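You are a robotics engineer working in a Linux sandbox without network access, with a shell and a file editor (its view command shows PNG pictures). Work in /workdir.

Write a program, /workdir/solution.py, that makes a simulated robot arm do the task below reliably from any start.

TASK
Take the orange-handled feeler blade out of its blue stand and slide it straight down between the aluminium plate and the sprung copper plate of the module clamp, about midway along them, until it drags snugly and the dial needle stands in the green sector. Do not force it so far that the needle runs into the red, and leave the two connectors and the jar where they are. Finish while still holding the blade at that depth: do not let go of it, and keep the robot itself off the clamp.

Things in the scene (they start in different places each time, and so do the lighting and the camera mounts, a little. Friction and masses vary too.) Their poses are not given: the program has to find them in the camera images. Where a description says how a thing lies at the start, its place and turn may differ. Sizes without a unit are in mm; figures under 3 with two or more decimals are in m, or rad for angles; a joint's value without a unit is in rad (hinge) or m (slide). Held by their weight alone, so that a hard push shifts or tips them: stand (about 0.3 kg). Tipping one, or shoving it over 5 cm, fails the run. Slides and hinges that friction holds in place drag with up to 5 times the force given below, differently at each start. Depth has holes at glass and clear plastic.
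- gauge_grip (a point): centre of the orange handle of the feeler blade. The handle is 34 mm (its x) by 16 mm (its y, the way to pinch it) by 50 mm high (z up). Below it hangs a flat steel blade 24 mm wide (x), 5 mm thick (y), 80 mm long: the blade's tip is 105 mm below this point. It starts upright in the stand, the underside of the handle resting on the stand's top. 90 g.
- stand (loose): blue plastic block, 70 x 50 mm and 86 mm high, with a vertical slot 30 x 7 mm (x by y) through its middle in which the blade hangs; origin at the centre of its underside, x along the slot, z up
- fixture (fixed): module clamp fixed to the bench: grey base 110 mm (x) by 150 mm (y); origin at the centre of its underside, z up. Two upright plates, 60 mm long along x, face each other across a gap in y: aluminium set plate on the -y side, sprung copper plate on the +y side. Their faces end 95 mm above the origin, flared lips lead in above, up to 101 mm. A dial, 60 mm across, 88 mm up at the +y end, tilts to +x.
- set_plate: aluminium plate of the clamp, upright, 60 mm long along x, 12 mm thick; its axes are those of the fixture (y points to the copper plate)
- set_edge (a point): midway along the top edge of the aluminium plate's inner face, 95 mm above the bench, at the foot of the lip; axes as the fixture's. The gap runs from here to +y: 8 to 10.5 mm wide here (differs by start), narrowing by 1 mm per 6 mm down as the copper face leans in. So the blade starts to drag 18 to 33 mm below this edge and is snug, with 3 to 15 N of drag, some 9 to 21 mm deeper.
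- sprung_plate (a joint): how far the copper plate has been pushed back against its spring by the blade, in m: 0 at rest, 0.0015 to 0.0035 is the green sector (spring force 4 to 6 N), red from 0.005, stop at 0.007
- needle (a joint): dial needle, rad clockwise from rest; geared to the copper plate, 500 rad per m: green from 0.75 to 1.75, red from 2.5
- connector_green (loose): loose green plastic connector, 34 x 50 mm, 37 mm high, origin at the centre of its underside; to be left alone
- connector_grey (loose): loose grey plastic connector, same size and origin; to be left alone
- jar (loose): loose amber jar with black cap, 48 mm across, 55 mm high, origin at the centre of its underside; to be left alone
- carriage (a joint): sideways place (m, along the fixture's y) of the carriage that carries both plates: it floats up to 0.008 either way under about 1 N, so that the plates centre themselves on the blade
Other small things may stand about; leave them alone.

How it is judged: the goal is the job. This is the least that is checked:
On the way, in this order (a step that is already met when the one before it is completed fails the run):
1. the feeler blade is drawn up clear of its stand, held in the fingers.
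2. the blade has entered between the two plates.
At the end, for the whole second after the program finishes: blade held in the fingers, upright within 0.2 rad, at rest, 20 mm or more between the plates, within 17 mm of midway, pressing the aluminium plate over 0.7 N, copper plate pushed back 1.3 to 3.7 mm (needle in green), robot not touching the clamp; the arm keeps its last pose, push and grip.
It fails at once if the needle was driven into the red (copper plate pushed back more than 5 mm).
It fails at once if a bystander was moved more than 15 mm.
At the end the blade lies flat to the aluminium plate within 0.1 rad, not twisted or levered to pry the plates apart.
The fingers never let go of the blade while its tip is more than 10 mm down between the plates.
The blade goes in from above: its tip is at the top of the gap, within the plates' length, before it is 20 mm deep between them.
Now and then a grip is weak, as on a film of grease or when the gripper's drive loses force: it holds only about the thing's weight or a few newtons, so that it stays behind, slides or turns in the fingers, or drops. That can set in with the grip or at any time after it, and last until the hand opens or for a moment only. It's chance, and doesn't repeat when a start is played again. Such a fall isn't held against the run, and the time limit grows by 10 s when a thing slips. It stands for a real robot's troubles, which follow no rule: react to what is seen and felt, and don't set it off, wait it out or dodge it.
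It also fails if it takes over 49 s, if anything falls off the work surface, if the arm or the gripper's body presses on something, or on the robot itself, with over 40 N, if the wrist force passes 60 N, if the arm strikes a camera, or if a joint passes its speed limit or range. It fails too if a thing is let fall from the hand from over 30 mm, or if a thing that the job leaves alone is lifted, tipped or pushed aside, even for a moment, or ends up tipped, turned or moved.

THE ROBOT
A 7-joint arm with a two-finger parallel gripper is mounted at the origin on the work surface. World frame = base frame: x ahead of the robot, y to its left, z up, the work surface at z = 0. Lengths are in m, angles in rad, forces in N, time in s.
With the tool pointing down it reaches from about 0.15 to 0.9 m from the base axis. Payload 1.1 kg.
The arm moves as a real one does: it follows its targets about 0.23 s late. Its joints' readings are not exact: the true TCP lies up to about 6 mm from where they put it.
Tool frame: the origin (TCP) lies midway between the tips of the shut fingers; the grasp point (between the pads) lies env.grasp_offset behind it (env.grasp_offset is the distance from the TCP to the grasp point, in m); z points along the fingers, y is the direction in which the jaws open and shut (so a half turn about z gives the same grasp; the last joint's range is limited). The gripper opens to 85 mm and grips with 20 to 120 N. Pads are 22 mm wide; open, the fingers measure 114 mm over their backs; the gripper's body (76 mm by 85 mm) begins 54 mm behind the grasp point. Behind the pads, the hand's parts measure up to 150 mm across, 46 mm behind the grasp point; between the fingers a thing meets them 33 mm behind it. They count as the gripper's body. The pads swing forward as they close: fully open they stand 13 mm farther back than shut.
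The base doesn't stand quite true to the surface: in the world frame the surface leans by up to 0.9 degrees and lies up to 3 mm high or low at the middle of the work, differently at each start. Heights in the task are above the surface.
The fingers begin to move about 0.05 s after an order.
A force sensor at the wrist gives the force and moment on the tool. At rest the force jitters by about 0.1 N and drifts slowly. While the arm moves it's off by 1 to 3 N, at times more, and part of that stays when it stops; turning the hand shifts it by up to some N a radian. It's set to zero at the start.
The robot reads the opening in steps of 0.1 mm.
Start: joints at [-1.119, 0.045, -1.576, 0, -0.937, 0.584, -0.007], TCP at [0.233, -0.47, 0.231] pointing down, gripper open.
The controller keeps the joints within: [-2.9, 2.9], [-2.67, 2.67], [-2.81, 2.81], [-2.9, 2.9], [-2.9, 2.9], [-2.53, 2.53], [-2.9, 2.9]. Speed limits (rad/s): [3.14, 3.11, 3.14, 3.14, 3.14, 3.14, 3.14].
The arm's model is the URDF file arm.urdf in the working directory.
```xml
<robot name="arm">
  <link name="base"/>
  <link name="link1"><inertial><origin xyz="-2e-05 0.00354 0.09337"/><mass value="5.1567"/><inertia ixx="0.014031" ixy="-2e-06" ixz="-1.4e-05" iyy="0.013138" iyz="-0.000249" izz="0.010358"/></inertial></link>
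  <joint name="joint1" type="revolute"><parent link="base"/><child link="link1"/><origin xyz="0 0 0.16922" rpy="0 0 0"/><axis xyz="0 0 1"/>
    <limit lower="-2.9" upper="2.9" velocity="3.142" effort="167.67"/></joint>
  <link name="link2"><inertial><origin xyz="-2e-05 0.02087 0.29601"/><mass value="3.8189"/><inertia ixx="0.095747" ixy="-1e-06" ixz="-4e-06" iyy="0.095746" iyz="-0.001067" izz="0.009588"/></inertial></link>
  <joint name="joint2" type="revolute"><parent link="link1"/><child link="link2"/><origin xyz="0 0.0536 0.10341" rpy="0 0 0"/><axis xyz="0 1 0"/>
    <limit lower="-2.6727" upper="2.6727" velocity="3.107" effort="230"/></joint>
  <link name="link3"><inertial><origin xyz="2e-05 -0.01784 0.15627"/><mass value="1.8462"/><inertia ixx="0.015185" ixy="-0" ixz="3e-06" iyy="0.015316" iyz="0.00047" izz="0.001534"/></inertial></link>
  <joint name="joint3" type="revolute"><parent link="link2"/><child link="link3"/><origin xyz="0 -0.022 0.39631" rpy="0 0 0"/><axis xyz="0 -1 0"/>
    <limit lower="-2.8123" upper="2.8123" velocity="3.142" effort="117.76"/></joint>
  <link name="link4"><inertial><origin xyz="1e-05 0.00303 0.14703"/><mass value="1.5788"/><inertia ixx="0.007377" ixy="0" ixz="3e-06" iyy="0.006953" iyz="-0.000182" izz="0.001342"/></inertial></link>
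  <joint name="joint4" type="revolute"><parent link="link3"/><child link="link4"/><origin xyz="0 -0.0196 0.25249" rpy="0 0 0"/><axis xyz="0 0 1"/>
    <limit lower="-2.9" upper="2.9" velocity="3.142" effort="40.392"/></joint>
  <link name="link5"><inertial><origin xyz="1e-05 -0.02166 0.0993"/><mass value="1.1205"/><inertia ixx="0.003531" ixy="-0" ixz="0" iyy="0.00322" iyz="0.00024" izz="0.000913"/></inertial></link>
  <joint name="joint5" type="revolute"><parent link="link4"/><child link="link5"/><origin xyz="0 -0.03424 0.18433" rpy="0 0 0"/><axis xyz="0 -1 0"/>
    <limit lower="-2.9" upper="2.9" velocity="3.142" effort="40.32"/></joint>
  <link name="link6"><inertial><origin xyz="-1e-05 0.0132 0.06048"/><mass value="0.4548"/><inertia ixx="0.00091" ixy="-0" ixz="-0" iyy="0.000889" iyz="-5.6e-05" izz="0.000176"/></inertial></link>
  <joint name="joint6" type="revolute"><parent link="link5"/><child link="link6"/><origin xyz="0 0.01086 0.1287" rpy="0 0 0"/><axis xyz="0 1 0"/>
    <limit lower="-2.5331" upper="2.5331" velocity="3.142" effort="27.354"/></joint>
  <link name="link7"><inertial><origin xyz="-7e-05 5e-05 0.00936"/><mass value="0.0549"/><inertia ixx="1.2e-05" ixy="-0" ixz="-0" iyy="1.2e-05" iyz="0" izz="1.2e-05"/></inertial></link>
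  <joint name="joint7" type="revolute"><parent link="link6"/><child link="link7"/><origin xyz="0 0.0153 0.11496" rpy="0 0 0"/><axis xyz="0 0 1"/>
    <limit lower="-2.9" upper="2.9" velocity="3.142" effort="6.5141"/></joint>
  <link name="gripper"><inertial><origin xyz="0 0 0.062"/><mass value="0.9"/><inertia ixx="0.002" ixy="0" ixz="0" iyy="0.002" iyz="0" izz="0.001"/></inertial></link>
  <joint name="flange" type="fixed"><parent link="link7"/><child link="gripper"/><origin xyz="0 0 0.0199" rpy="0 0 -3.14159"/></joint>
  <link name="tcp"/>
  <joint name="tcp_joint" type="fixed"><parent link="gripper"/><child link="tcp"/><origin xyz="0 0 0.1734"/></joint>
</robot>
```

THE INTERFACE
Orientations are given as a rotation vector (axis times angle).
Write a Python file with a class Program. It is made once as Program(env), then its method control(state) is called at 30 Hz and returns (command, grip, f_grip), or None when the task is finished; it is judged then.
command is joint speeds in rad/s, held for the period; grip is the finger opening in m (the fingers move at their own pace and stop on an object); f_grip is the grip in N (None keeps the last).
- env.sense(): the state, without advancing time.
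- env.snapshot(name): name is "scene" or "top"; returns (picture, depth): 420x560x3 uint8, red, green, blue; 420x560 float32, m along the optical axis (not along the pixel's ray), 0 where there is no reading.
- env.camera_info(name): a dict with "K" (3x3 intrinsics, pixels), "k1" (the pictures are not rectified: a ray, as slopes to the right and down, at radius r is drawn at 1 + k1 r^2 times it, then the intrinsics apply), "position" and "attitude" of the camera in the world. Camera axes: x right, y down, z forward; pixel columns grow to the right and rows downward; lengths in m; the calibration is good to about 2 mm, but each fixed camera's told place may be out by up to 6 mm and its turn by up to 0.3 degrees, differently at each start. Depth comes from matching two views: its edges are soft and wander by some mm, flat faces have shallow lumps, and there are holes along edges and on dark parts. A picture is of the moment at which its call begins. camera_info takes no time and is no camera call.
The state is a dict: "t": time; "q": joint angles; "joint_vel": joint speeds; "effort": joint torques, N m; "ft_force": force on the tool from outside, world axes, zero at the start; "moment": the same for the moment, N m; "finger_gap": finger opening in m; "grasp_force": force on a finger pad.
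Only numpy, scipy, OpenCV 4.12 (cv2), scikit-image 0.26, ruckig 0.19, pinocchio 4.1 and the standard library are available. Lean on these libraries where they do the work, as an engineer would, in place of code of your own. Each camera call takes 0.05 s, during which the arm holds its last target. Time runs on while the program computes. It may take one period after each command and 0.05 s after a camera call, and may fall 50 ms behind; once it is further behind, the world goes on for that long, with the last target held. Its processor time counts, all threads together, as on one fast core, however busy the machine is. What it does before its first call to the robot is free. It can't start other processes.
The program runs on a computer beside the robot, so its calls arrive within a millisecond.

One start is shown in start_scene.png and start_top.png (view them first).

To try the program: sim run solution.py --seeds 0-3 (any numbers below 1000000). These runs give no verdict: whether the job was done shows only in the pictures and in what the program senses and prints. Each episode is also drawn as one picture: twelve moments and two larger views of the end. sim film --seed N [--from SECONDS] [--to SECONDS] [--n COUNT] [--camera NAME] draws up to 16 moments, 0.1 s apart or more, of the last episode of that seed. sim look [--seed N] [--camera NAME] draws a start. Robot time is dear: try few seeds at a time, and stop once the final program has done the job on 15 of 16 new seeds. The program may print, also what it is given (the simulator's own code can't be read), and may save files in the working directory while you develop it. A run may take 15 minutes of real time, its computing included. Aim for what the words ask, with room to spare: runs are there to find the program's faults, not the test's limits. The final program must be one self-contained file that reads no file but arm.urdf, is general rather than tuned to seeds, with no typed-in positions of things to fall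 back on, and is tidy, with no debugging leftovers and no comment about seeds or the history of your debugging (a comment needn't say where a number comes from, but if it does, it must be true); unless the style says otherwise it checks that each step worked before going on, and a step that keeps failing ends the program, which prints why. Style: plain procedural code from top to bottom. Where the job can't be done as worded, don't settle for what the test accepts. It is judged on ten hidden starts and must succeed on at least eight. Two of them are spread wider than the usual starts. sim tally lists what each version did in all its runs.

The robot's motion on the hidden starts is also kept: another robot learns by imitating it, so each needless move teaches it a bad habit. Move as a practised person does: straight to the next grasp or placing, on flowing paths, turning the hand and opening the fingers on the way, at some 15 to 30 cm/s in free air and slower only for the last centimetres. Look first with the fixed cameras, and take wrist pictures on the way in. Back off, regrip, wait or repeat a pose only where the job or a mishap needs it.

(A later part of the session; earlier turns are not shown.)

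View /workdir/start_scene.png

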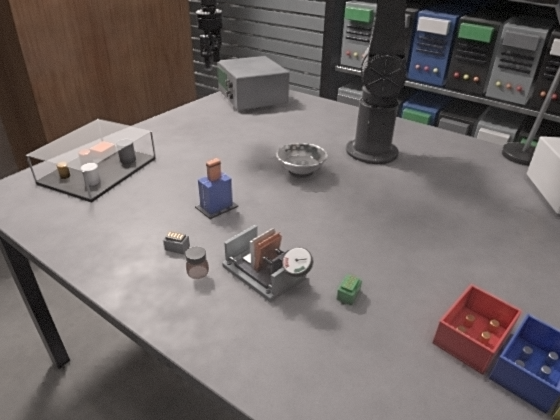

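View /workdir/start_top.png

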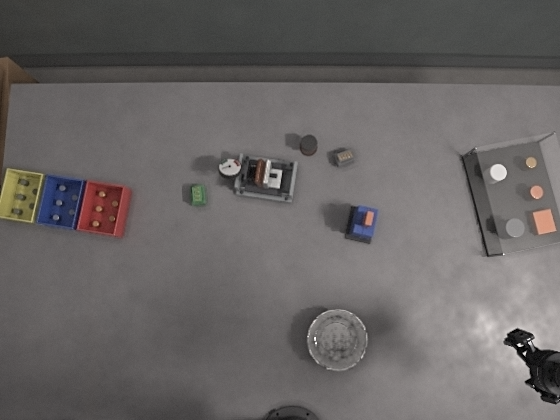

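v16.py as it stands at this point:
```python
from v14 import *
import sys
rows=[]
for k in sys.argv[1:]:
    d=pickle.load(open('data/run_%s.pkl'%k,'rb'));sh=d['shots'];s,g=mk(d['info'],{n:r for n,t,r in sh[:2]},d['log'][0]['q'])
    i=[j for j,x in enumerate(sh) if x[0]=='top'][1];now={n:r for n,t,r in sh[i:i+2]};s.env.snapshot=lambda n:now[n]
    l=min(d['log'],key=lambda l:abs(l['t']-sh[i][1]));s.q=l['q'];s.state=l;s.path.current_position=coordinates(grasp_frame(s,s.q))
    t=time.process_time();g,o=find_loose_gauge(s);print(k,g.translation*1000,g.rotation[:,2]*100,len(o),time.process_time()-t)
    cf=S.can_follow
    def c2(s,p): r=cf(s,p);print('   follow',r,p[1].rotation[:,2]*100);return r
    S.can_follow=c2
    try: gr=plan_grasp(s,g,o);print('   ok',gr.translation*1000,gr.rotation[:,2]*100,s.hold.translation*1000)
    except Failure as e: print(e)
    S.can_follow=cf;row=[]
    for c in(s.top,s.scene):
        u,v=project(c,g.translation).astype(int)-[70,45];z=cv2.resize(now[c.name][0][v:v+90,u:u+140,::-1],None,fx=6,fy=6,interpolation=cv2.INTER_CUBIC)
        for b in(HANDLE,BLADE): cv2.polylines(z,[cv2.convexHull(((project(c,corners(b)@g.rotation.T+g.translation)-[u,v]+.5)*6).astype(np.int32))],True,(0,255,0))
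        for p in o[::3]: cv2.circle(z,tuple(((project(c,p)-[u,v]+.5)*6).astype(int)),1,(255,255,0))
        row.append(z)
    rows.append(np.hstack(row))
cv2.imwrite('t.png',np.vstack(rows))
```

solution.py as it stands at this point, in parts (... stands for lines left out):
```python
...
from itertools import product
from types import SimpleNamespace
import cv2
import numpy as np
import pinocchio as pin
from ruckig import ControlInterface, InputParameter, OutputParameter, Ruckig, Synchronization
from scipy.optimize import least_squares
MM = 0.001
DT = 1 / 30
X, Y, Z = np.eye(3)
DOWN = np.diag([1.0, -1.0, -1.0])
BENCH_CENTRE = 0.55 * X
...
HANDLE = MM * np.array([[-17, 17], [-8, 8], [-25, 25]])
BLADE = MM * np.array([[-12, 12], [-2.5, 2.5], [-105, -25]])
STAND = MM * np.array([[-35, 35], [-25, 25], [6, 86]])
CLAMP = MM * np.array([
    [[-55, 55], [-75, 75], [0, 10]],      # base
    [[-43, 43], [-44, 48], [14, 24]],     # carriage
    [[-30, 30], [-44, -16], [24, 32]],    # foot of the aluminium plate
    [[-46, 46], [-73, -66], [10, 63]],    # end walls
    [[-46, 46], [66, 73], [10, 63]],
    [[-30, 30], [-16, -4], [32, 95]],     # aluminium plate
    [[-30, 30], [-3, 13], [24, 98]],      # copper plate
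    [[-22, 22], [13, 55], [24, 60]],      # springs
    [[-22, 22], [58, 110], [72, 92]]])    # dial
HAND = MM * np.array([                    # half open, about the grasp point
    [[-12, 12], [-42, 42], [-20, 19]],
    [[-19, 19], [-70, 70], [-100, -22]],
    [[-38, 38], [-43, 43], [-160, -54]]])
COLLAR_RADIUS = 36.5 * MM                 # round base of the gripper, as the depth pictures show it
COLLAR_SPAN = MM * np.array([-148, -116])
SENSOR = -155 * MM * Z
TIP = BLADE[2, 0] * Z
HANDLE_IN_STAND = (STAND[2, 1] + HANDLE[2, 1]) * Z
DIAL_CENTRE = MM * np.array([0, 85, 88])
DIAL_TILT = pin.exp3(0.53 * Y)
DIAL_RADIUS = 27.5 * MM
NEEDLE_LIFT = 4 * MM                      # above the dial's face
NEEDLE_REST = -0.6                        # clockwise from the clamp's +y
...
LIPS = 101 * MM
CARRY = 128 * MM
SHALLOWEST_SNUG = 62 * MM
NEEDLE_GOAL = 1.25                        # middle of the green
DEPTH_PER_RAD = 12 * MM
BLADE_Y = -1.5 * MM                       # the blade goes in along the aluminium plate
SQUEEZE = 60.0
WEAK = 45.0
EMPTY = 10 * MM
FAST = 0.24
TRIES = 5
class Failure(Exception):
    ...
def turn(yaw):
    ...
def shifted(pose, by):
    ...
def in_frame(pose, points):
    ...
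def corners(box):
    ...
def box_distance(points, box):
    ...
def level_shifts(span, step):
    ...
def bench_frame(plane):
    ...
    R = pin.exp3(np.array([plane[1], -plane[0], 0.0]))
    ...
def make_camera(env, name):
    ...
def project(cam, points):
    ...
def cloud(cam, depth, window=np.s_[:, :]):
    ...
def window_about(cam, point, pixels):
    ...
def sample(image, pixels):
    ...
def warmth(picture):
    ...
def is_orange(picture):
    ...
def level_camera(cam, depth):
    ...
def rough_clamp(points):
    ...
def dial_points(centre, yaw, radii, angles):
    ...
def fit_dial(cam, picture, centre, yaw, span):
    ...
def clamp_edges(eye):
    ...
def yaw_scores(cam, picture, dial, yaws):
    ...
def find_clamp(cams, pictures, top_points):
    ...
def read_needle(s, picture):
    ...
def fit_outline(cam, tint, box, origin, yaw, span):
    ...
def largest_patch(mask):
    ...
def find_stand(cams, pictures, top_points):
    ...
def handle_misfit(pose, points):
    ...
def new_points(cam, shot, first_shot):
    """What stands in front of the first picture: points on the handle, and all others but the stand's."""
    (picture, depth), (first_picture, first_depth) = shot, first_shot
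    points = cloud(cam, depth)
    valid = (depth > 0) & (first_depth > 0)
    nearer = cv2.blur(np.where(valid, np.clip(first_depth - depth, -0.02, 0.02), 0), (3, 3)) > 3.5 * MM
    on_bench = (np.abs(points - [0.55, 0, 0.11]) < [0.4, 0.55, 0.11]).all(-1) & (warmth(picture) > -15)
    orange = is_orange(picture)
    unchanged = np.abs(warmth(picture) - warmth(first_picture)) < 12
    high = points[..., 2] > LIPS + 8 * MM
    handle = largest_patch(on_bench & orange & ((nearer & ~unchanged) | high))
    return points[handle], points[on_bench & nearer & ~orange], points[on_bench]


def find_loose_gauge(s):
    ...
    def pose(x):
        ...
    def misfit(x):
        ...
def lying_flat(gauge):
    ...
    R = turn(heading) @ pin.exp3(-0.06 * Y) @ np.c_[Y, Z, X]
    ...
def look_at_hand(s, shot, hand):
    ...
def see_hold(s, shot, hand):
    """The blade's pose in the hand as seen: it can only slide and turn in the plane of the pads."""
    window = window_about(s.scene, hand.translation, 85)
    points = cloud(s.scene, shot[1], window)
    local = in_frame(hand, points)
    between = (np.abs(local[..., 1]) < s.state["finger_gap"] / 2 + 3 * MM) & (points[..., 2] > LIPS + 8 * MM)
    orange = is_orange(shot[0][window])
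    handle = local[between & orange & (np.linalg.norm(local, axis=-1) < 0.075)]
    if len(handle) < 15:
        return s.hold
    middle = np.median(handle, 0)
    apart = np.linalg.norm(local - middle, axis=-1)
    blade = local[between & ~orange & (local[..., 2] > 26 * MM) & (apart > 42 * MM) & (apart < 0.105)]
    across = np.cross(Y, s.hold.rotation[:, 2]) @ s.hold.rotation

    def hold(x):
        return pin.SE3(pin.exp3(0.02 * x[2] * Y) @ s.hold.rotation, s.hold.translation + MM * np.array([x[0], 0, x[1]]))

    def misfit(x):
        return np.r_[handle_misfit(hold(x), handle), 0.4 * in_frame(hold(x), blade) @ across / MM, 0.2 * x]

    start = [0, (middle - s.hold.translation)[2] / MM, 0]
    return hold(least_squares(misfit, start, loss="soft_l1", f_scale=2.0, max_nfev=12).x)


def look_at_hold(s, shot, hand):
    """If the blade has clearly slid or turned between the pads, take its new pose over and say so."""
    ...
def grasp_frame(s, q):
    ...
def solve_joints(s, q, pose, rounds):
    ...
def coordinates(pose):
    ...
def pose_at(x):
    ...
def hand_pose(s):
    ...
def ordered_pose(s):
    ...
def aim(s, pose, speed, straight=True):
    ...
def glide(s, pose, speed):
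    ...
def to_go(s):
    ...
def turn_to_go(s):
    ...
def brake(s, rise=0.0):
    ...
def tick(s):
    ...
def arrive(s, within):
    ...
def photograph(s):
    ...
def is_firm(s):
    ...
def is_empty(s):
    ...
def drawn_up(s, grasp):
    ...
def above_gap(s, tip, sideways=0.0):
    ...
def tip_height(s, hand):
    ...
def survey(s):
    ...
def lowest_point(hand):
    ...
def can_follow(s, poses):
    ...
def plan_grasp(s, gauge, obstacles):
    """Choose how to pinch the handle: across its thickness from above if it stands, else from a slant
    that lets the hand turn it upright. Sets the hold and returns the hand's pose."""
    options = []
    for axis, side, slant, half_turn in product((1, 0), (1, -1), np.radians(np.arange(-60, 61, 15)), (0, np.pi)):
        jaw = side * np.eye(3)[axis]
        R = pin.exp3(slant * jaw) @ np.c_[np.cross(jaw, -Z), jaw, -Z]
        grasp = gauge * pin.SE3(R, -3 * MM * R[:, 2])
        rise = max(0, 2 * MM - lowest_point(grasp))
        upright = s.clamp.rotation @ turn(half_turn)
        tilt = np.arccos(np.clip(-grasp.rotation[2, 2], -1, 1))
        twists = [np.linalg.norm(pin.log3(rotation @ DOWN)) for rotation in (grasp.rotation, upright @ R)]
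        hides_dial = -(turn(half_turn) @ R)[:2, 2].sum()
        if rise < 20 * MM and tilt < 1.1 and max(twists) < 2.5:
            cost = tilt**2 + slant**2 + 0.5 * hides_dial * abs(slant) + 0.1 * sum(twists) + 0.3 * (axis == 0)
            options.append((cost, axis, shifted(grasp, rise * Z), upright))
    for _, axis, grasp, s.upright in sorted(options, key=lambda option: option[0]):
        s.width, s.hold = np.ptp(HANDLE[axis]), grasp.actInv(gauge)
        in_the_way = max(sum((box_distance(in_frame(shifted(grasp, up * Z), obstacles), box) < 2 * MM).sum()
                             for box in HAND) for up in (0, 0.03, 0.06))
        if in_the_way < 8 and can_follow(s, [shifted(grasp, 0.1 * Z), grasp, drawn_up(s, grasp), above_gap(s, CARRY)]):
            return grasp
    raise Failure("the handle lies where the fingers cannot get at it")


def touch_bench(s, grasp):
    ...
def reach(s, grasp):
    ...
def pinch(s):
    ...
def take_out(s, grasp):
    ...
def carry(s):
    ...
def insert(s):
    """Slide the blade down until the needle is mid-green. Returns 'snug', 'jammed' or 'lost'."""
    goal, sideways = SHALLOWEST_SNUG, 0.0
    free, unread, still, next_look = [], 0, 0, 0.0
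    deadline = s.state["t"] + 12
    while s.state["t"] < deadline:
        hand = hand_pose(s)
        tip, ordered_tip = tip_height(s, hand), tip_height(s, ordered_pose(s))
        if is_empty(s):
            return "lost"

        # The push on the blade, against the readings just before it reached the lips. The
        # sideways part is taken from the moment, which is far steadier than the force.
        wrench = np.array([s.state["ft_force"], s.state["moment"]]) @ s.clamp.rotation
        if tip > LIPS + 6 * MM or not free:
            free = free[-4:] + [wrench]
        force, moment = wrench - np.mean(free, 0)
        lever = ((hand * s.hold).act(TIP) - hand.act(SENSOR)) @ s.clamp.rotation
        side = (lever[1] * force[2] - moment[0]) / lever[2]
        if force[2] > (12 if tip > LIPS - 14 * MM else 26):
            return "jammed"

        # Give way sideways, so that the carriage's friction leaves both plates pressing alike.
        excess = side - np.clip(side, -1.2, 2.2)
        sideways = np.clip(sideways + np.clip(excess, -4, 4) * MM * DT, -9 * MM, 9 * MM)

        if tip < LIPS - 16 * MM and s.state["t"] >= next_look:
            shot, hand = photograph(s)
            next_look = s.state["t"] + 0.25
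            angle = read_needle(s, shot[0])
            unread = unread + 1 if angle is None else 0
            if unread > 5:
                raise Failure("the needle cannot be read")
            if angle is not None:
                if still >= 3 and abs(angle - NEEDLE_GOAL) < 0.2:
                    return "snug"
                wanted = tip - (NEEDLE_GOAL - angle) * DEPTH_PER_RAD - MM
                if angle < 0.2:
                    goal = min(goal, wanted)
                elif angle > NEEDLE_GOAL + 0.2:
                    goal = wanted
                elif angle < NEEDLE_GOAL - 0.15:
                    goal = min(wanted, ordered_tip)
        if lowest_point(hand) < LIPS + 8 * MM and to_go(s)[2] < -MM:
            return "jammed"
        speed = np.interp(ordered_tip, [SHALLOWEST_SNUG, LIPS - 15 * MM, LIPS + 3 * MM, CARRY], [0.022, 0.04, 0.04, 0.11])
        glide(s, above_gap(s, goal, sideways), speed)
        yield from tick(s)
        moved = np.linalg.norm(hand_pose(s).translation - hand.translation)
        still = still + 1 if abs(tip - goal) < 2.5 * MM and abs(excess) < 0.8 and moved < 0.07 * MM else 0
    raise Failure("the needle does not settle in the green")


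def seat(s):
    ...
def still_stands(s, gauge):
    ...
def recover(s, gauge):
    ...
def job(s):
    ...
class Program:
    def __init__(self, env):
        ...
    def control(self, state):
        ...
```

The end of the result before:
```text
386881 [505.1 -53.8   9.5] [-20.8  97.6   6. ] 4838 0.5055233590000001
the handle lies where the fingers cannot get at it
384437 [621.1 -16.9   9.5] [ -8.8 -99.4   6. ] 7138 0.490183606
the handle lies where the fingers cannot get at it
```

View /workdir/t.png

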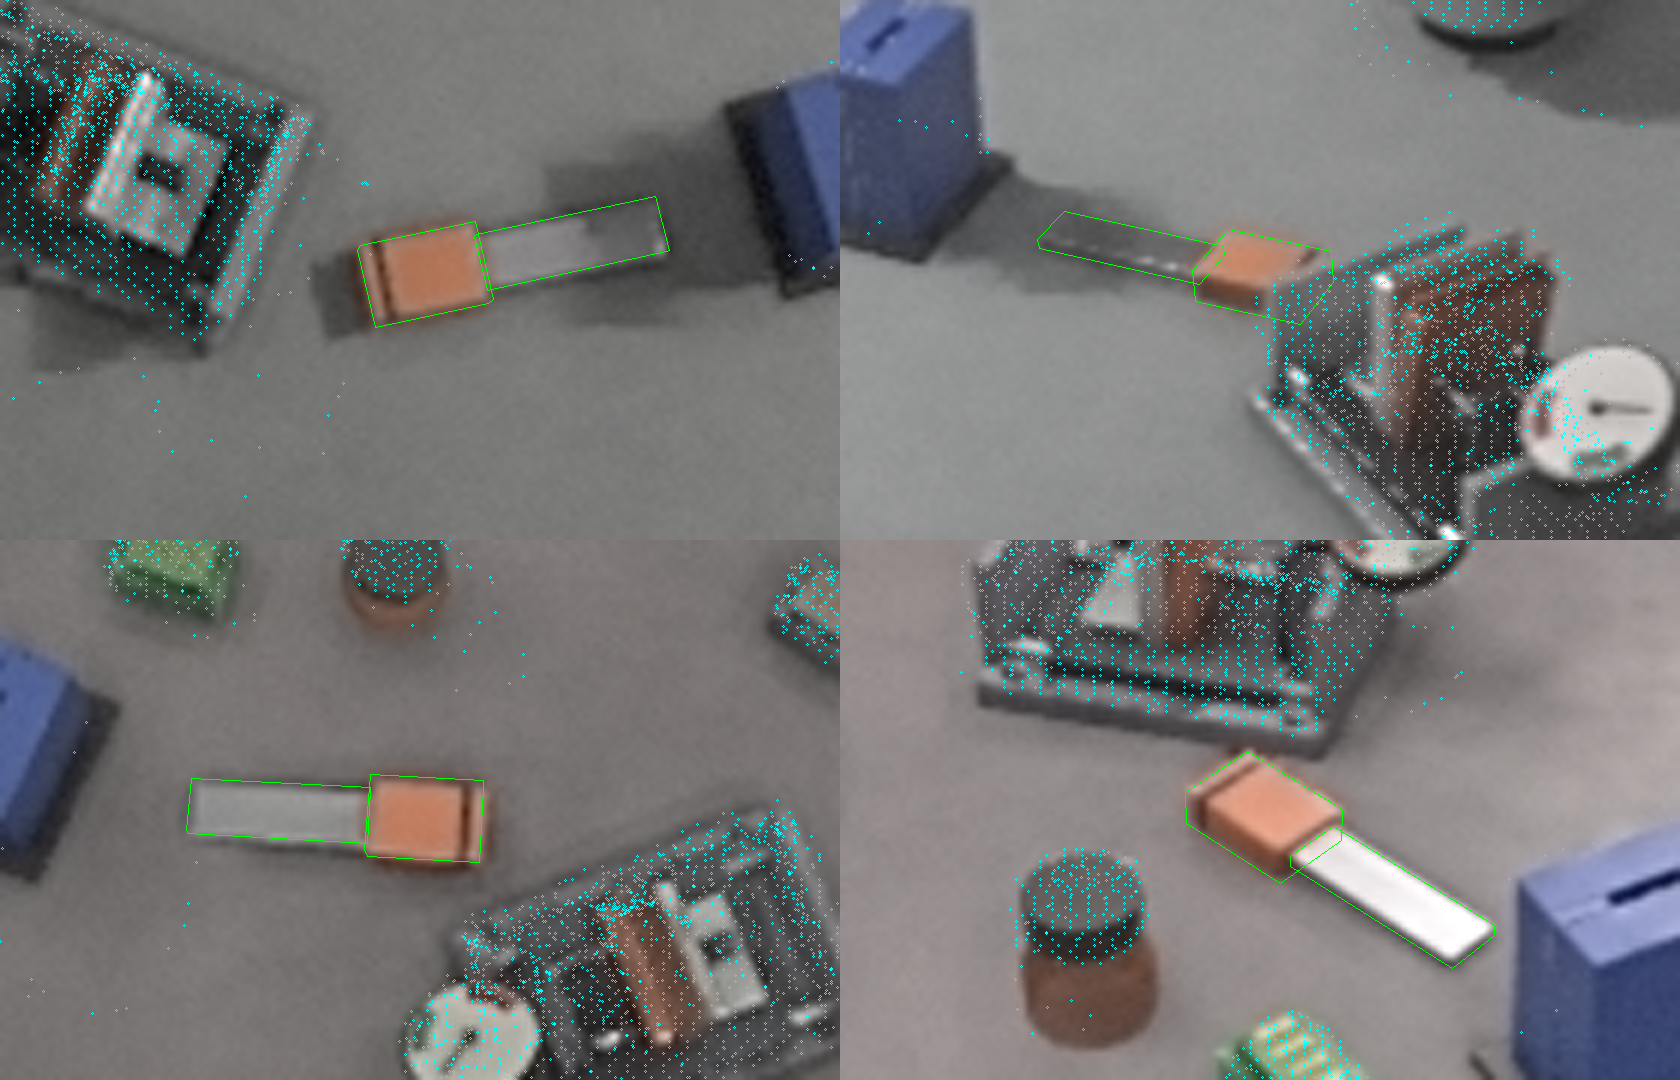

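```bash
cd /workdir; cat > ed.py <<'E'
s=open('solution.py').read()
def rep(a,b):
    global s
    assert s.count(a)==1,a
    s=s.replace(a,b)
def between(a,b,new):
    global s
    i=s.index(a);j=s.index(b,i);s=s[:i]+new+s[j:]
def save(): open('solution.py','w').write(s)
E
python3 - <<'E'
exec(open('ed.py').read())
rep('''    """What stands in front of the first picture: points on the handle, and all others but the stand's."""''','''    """Points on the handle, other points that are new since the first picture, and all that stands on the bench."""''')
rep(".all(-1) & (warmth(picture) > -15)",".all(-1)")
rep("    return points[handle], points[on_bench & nearer & ~orange], points[on_bench]","""    solid = np.abs(depth - cv2.medianBlur(depth, 3)) < 3 * MM
    solid &= cv2.morphologyEx(depth, cv2.MORPH_GRADIENT, np.ones((3, 3))) < 30 * MM
    return points[handle], points[on_bench & nearer & ~orange & (warmth(picture) > -15)], points[on_bench & solid]""")
rep("np.arange(-60, 61, 15)","np.arange(-90, 91, 15)")
rep("    blade = local[between & ~orange & (local[..., 2] > 26 * MM) & (apart > 42 * MM) & (apart < 0.105)]","    beyond = (middle - local) @ s.hold.rotation[:, 2] > 0.75 * apart\n    blade = local[between & ~orange & beyond & (apart > 42 * MM) & (apart < 0.105)]")
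rep("    start = [0, (middle - s.hold.translation)[2] / MM, 0]","    start = np.r_[s.hold.rotation[::2, 2] * s.hold.actInv(middle)[2] / MM, 0]")
rep('''        lever = ((hand * s.hold).act(TIP) - hand.act(SENSOR)) @ s.clamp.rotation
        side = (lever[1] * force[2] - moment[0]) / lever[2]
''','''        _, y, z = ((hand * s.hold).act(TIP) - hand.act(SENSOR)) @ s.clamp.rotation
        side = (z * (y * force[2] - moment[0]) + y**2 * force[1]) / (y**2 + z**2)
''')
rep('''just before it reached the lips. The
        # sideways part is taken from the moment, which is far steadier than the force.''','''just before it reached the lips. The sideways
        # part comes from the moment as far as the lever allows, since that is steadier than the force.''')
save()
E
python3 v16.py 386881 384437; cat solution.py wrap.py inj_drop.py > dev.py; sim run dev.py --seeds 0-1
```

```text
386881 [505.1 -53.8   9.5] [-20.8  97.6   6. ] 4225 0.5379912090000001
   follow True [  9.3 -43.7 -89.4]
   ok [504.9 -52.5  24.4] [  9.3 -43.7 -89.4] [ 5.4 -0.  13.9]
384437 [621.1 -16.9   9.5] [ -8.8 -99.4   6. ] 6278 0.5649479469999998
   follow True [ -0.5  -6.  -99.8]
   ok [621.1 -16.7  21.7] [ -0.5  -6.  -99.8] [ 0.6 -0.  12.2]
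seed 0: ran (12.81 s, 0.23 s of it while the program computed)
  peaks (forces smoothed over 0.04 s; joint_speed as a share of its limit): {'wrist_N': 2.88, 'joint_speed': 0.4}
  printed:
    Stopping: the fingers do not find the bench.
    386881 
      0.0 reach 1.7:hand[-3.2  1.5] 
      2.7 take_out/pinch 
      3.1 take_out 3.7:hold[-4.3  0.   2.1]/0.03 
      3.7 carry 
      4.8 recover found [505.7 -47.9   9.5] z[-31.2  94.8   6. ] y[ 1.9 -5.7 99.8] 
      6.6 reach 7.9:hand[0.1 1.1] 
      8.0 reach/touch_bench 
      11.5 
seed 1: ran (24.72 s, 0.21 s of it while the program computed)
  peaks (forces smoothed over 0.04 s; joint_speed as a share of its limit): {'wrist_N': 35.24, 'joint_speed': 0.44}
  printed:
    The blade is snug and the needle is in the green.
    384437 
      0.0 reach 3.0:hand[-4.1  3.9] 
      4.0 take_out/pinch 
      4.4 take_out 5.1:hold[-0.1  0.   0.2]/0.00 
      5.1 carry 
      6.1 recover found [633.7 -11.2   9.5] z[  0.3 -99.8   6. ] y[-0.   6.  99.8] 
      8.1 reach 9.8:hand[ 0.8 -0.3] 
      9.9 reach/touch_bench 
      13.2 reach 
      13.9 take_out/pinch 
      14.2 take_out 15.3:WEAK20 15.3:end45 15.4:hold[ -0.  -15.3   3.1]/0.15 
      15.4 carry 16.1:hold[-0.   0.6  0.5]/0.01 18.3:hand[ 1.1 -1. ] 18.3:hold[-0.  10.1 -2.5]/0.07 
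      18.6 insert 
      19.4  20.3:hand[-1.2  1.4] 20.3:hold[-0.  -6.3  1.2]/0.06 
      20.3 carry 
      20.5 insert 21.6:0.12@85 21.8:0.12@77 22.1:0.24@71 22.3:0.66@65 22.6:0.98@61 22.8:1.16@58 23.1:1.24@57 23.3:1.28@57 
      23.3 
      END tip [ 0.3 -1.9 57.1] F [1.1 0.6 3.7] side 1.6 [-0.1 1.7] Mz -0.10 My -0.01 lip Fz 0.8 y [ 0.9 -0.6] grip 64 tcpz 155
seed 0 drawn, picture: /workdir/pics/film_36_0.png
seed 1 drawn, picture: /workdir/pics/film_36_1.png
2 run
```

View /workdir/pics/film_36_1.png

```bash
cd /workdir; cat > v17.py <<'E'
from solution import *
import pickle,sys
np.set_printoptions(precision=1,suppress=True,linewidth=220)
d=pickle.load(open('data/run_%s.pkl'%sys.argv[1],'rb'));C=pin.SE3(d['clamp'])
for l in d['log'][::int(sys.argv[4])]:
    if float(sys.argv[2])<l['t']<float(sys.argv[3]):
        T=pin.SE3(l['T']);print('%.2f'%l['t'],l['ph'][-10:],T.translation*1000,'low %.1f'%(1000*lowest_point(T)),'tip',C.actInv(T*pin.SE3(l['hold'])).act(TIP)*1000,l['ft_force']@C.rotation,l['moment']@C.rotation*10,'%.1f %.0f'%(l['finger_gap']*1000,l['grasp_force']))
E
python3 v17.py 386881 9 12 6; python3 v17.py 384437 12.5 16.3 3;python3 v17.py 384437 18.6 20.3 3
```

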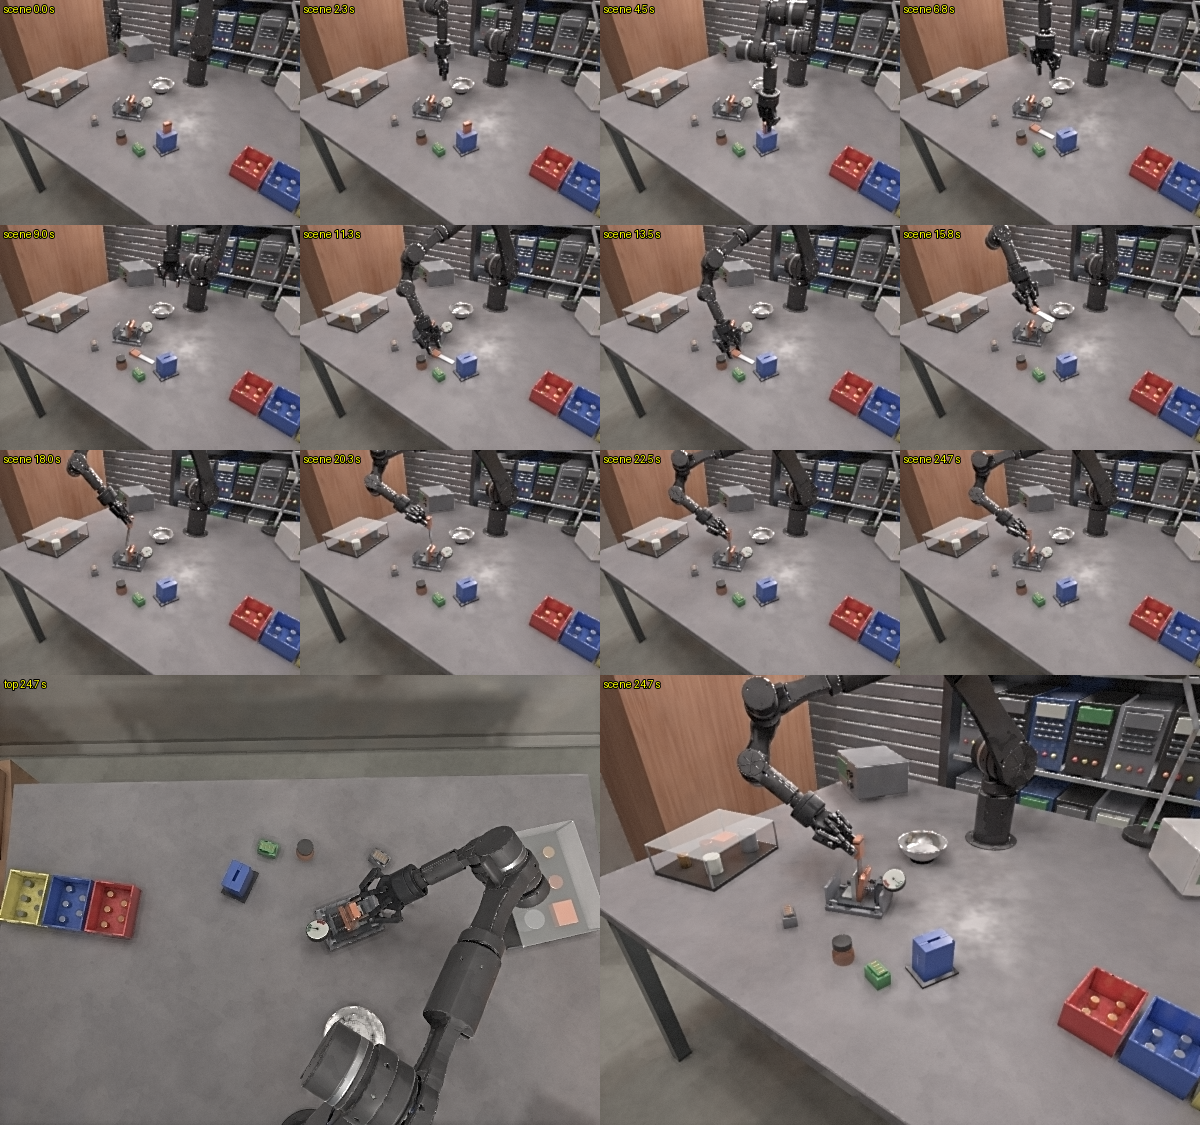

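```text
9.03 ouch_bench [506.6 -48.7  65.8] low 46.1 tip [  76.  -215.4   47.4] [ 0.  -0.5  1. ] [-0.4 -0.1  0. ] 55.0 0
9.22 ouch_bench [505.9 -48.3  41.3] low 21.6 tip [  75.1 -215.3   22.8] [-0.4 -0.4 -1.2] [-0.4 -0.1 -0. ] 55.0 0
9.43 ouch_bench [506.5 -48.2  34.2] low 14.5 tip [  75.8 -215.    15.8] [0.  0.2 0.2] [-0.3 -0.2  0.1] 55.0 0
9.62 ouch_bench [506.8 -48.3  32.9] low 13.2 tip [  76.1 -214.8   14.6] [0.5 0.2 0.3] [-0.4 -0.4 -0.2] 55.0 0
9.82 ouch_bench [506.6 -48.2  30.7] low 11.0 tip [  75.9 -214.9   12.3] [ 0.5 -0.1 -0. ] [-0.5 -0.3  0.1] 55.0 0
10.03 ouch_bench [506.5 -48.2  28.2] low 8.5 tip [  75.8 -214.9    9.8] [-0.3  0.1 -0.6] [-0.4 -0.3 -0.1] 55.0 0
10.22 ouch_bench [506.4 -48.2  25.8] low 6.0 tip [  75.7 -214.9    7.4] [-0.5  0.2  0.2] [-0.3 -0.2 -0.2] 55.0 0
10.43 ouch_bench [506.4 -48.2  23.4] low 3.6 tip [  75.7 -214.9    5. ] [0.3 0.2 0.2] [-0.3 -0.4  0.1] 55.0 0
10.62 ouch_bench [506.4 -48.2  21. ] low 1.2 tip [  75.7 -214.9    2.6] [0.3 0.  0.3] [-0.2 -0.3 -0. ] 55.0 0
10.82 ouch_bench [506.4 -48.2  18.6] low -1.2 tip [  75.7 -214.9    0.2] [ 0.1 -0.4  0.2] [-0.3 -0.3 -0.1] 55.0 0
11.03 ouch_bench [506.4 -48.2  16.2] low -3.6 tip [  75.7 -214.9   -2.2] [ 0.2 -0.   0.1] [-0.1 -0.4  0.1] 55.0 0
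11.22 ouch_bench [506.4 -48.2  13.8] low -6.0 tip [  75.7 -214.9   -4.6] [-0.1  0.1 -0.1] [-0.5 -0.3 -0. ] 55.0 0
11.43 ouch_bench [506.4 -48.2  11.4] low -8.4 tip [  75.7 -214.9   -7.1] [ 0.1 -0.4 -0.8] [-0.5 -0.2 -0.1] 55.0 0
12.51 ouch_bench [634.3 -12.7  24.1] low 1.7 tip [157.5 157.9   2.9] [-0.3  1.9  1.5] [-2.6  0.8  0.2] 55.0 0
12.61 ouch_bench [634.3 -12.7  22.9] low 0.5 tip [157.5 157.9   1.7] [-0.  2.  1.] [-2.6  0.9  0.2] 55.0 0
12.71 ouch_bench [634.3 -12.7  21.7] low -0.7 tip [157.5 157.9   0.5] [-0.3  1.7  1.5] [-2.8  0.9  0.2] 55.0 0
12.81 ouch_bench [634.3 -12.7  20.5] low -1.9 tip [157.5 157.9  -0.7] [-0.3  2.1  0.6] [-2.6  0.8  0.4] 55.0 0
12.91 ouch_bench [634.3 -12.7  19.3] low -3.1 tip [157.5 157.9  -1.9] [0.3 1.7 0.4] [-2.7  1.   0.1] 55.0 0
13.01 ouch_bench [634.3 -12.7  18.1] low -4.3 tip [157.5 157.9  -3.1] [-0.3  1.1  0.9] [-2.8  1.   0.2] 55.0 0
13.11 ouch_bench [634.3 -12.7  16.9] low -5.5 tip [157.5 157.9  -4.3] [0.1 2.1 0.8] [-2.7  0.8  0.2] 55.0 0
13.21 reach [634.4 -12.6  18.3] low -4.1 tip [157.6 158.   -2.9] [-2.7 -0.8 10.6] [1.2 4.6 1.9] 55.0 5
13.31 reach [634.4 -12.6  18.2] low -4.2 tip [157.5 158.   -3. ] [-4.2 -1.9 15.9] [3.4 6.9 3. ] 55.0 8
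13.41 reach [634.4 -12.6  18.2] low -4.3 tip [157.5 158.   -3. ] [-4.9 -2.3 16.7] [3.5 7.4 3.1] 55.0 8
13.51 reach [634.4 -12.6  18.2] low -4.3 tip [157.5 158.   -3. ] [-4.8 -2.1 17.1] [3.6 7.4 3.1] 55.0 8
13.61 reach [634.5 -12.6  18.5] low -3.9 tip [157.7 157.9  -2.7] [-3.  -0.1  4.6] [-1.7  6.1  2.8] 55.0 2
13.71 reach [634.7 -12.7  19. ] low -3.4 tip [158.1 157.7  -2.1] [-0.   1.6  0.1] [-2.8  0.8  0. ] 55.0 0
13.81 reach [634.4 -12.4  20.6] low -1.8 tip [157.9 158.1  -0.5] [ 0.3  1.2 -0.1] [-2.6  0.8  0.2] 55.0 0
13.91 reach [634.1 -12.1  22.3] low -0.1 tip [157.7 158.5   1.2] [0.  1.6 0. ] [-2.7  0.9  0.1] 55.0 0
14.01 _out/pinch [634.  -12.   23.4] low 1.0 tip [157.6 158.7   2.3] [0.1 1.6 0. ] [-2.8  0.9  0.1] 53.6 0
14.11 _out/pinch [633.9 -11.9  23.9] low 1.5 tip [157.5 158.8   2.9] [0.  1.7 0.4] [-2.7  0.9  0.1] 39.3 0
14.21 take_out [633.7 -12.   24.3] low 2.0 tip [157.3 158.8   3.3] [0.2 2.  0.5] [-2.7  1.   0.2] 32.4 61
14.31 take_out [633.6 -12.2  24.3] low 1.9 tip [157.1 158.7   3.2] [0.6 2.2 1.5] [-1.2  0.  -0.1] 32.4 61
14.41 take_out [633.6 -12.4  24.6] low 2.2 tip [156.9 158.5   3.4] [-0.   2.1 -0.9] [-3.8  1.2  0.2] 32.4 61
14.51 take_out [633.2 -12.4  27.4] low 5.0 tip [156.5 158.6   6.2] [ 0.   2.5 -2.2] [-4.1  1.5  0.1] 32.4 61
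14.61 take_out [633.2 -12.2  36.1] low 13.6 tip [156.6 158.8  14.9] [ 0.6  2.  -1.4] [-4.2  1.5  0.3] 32.4 61
14.71 take_out [633.9 -12.2  50.9] low 28.5 tip [157.2 158.6  29.7] [ 0.2  2.2 -0.9] [-4.   1.3  0.2] 32.4 61
14.81 take_out [634.7 -12.2  69.2] low 46.7 tip [157.9 158.3  48. ] [ 0.1  1.5 -1.5] [-3.9  1.3  0.2] 32.4 61
14.91 take_out [635.  -12.   88.5] low 66.0 tip [158.3 158.3  67.3] [-0.   1.2  0.2] [-3.8  1.2  0.2] 32.4 61
15.01 take_out [635.  -11.7 107.9] low 85.5 tip [158.3 158.6  86.7] [-0.6  0.4  0.3] [-4.   1.3  0.2] 32.4 61
15.11 take_out [634.9 -11.6 127.5] low 105.1 tip [158.3 158.8 106.4] [-0.8  0.6 -0.4] [-3.9  1.4  0.2] 32.4 61
15.21 take_out [634.8 -11.9 147.2] low 124.8 tip [158.1 158.5 126.1] [-1.3  1.2 -2.2] [-3.9  1.4  0.3] 32.4 61
15.31 take_out [634.8 -12.3 167.1] low 144.7 tip [158.  158.2 145.9] [-0.9  1.5 -4.5] [-8.9  3.2  0.1] 32.6 45
15.41 carry [634.7 -12.5 187. ] low 164.5 tip [156.5 154.2 150.7] [0.7 1.2 0.1] [-3.7  1.3  0.2] 32.1 64
15.56 carry [635.1 -12.8 214.6] low 192.1 tip [156.8 153.8 178.3] [-0.3  1.2 -0.2] [-4.   1.1  0.1] 32.1 64
15.66 carry [634.5 -12.7 228.7] low 206.2 tip [156.3 154.  192.4] [-0.5  2.8 -1.4] [-4.   1.2  0.3] 32.1 64
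15.76 carry [634.1 -12.7 243.2] low 220.9 tip [155.8 154.2 207. ] [ 0.4  2.9 -2.5] [-4.   1.4  0.3] 32.1 64
15.86 carry [634.2 -13.  259.5] low 237.2 tip [155.8 153.9 223.2] [-1.1  1.8 -0.7] [-3.8  1.3  0.2] 32.1 64
15.96 carry [634.5 -13.5 274.9] low 252.5 tip [155.9 153.3 238.4] [-0.3  1.4  0.6] [-3.7  1.2  0.2] 32.1 64
16.06 carry [634.5 -13.8 285.4] low 262.9 tip [155.9 153.  248.8] [-0.8  0.7 -1.1] [-3.7  1.3  0.1] 32.1 64
16.21 carry [633.9 -13.5 291.4] low 269.0 tip [155.4 153.4 254.9] [-0.5  1.8 -0.8] [-3.7  1.3  0.3] 32.1 64
18.66 insert [ 558.6 -120.1  245.7] low 221.8 tip [ 16.6 -14.6 135.9] [ 0.2 -0.6 -2.1] [-6.4 -0.2  0.2] 32.1 64
18.76 insert [ 555.6 -121.8  244.1] low 221.5 tip [ 10.  -11.  134.2] [ 0.2 -0.2 -1.1] [-6.4 -0.2  0.1] 32.1 64
18.86 insert [ 552.5 -122.5  240.3] low 218.7 tip [  4.9  -6.6 130.5] [-0.1  0.2 -1.1] [-6.5 -0.1  0.4] 32.1 64
18.96 insert [ 551.5 -123.5  234.4] low 213.3 tip [  2.8  -4.8 124.8] [ 0.2 -0.4 -2.3] [-7.1  0.   0.2] 32.1 64
19.06 insert [ 550.  -123.6  227.7] low 207.0 tip [  1.   -3.1 118.3] [-0.5 -0.5 -2.7] [-7.1 -0.2  0.3] 32.1 64
19.16 insert [ 548.8 -122.7  220.6] low 199.9 tip [  0.   -0.9 111.2] [-1.3 -0.6 -2.7] [-7.1 -0.1  0.2] 32.1 64
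19.26 insert [ 549.4 -122.3  214.3] low 193.6 tip [  0.9  -0.6 105. ] [ 0.4 -1.  -2.6] [-7.3 -0.1  0.1] 32.1 64
19.36 insert [ 549.6 -122.4  209.3] low 188.5 tip [ 1.2 -0.8 99.9] [ 0.5 -0.2 -2.6] [-7.3 -0.4  0.1] 32.1 64
19.46  [ 549.2 -122.3  207.8] low 187.0 tip [ 1.  -0.2 98.5] [ 1.8 -3.5 22.7] [28.5 -2.1 -2.3] 32.1 66
19.56  [ 548.9 -122.1  207.5] low 186.6 tip [ 1.   0.3 98.2] [ 1.4 -4.5 31.9] [42.2 -1.3 -1.9] 32.1 66
19.66  [ 548.8 -121.8  207.3] low 186.4 tip [ 1.1  0.8 98.1] [ 0.5 -3.7 34.3] [46.9 -0.3 -1.4] 32.1 67
19.76  [ 548.8 -121.8  207.4] low 186.5 tip [ 1.1  0.9 98.1] [ 0.8 -3.5 29.8] [40.3 -0.4 -1.2] 32.1 66
19.86  [ 549.  -121.8  207.7] low 187.0 tip [ 1.   0.8 98.5] [ 1.8 -2.  13.6] [16.8 -3.3 -3.1] 32.1 65
19.96  [ 549.1 -122.2  209.2] low 188.6 tip [ 0.4  0.1 99.9] [ 0.1  0.2 -2.7] [-7.5 -0.1  0.2] 32.1 64
20.06  [ 548.6 -122.9  216.3] low 195.5 tip [ -0.7  -0.7 106.9] [-1.7  0.9 -2.2] [-7.2  0.1  0.3] 32.1 64
20.16  [ 549.2 -123.   226.5] low 205.9 tip [  0.3  -1.1 117.2] [-0.1  0.7 -0.9] [-6.6 -0.2  0.1] 32.1 64
20.26 carry [ 548.6 -121.6  232.8] low 212.1 tip [  0.6   6.6 124.7] [ 0.6  0.1 -2. ] [-6.8 -0.1 -0. ] 32.1 64
```

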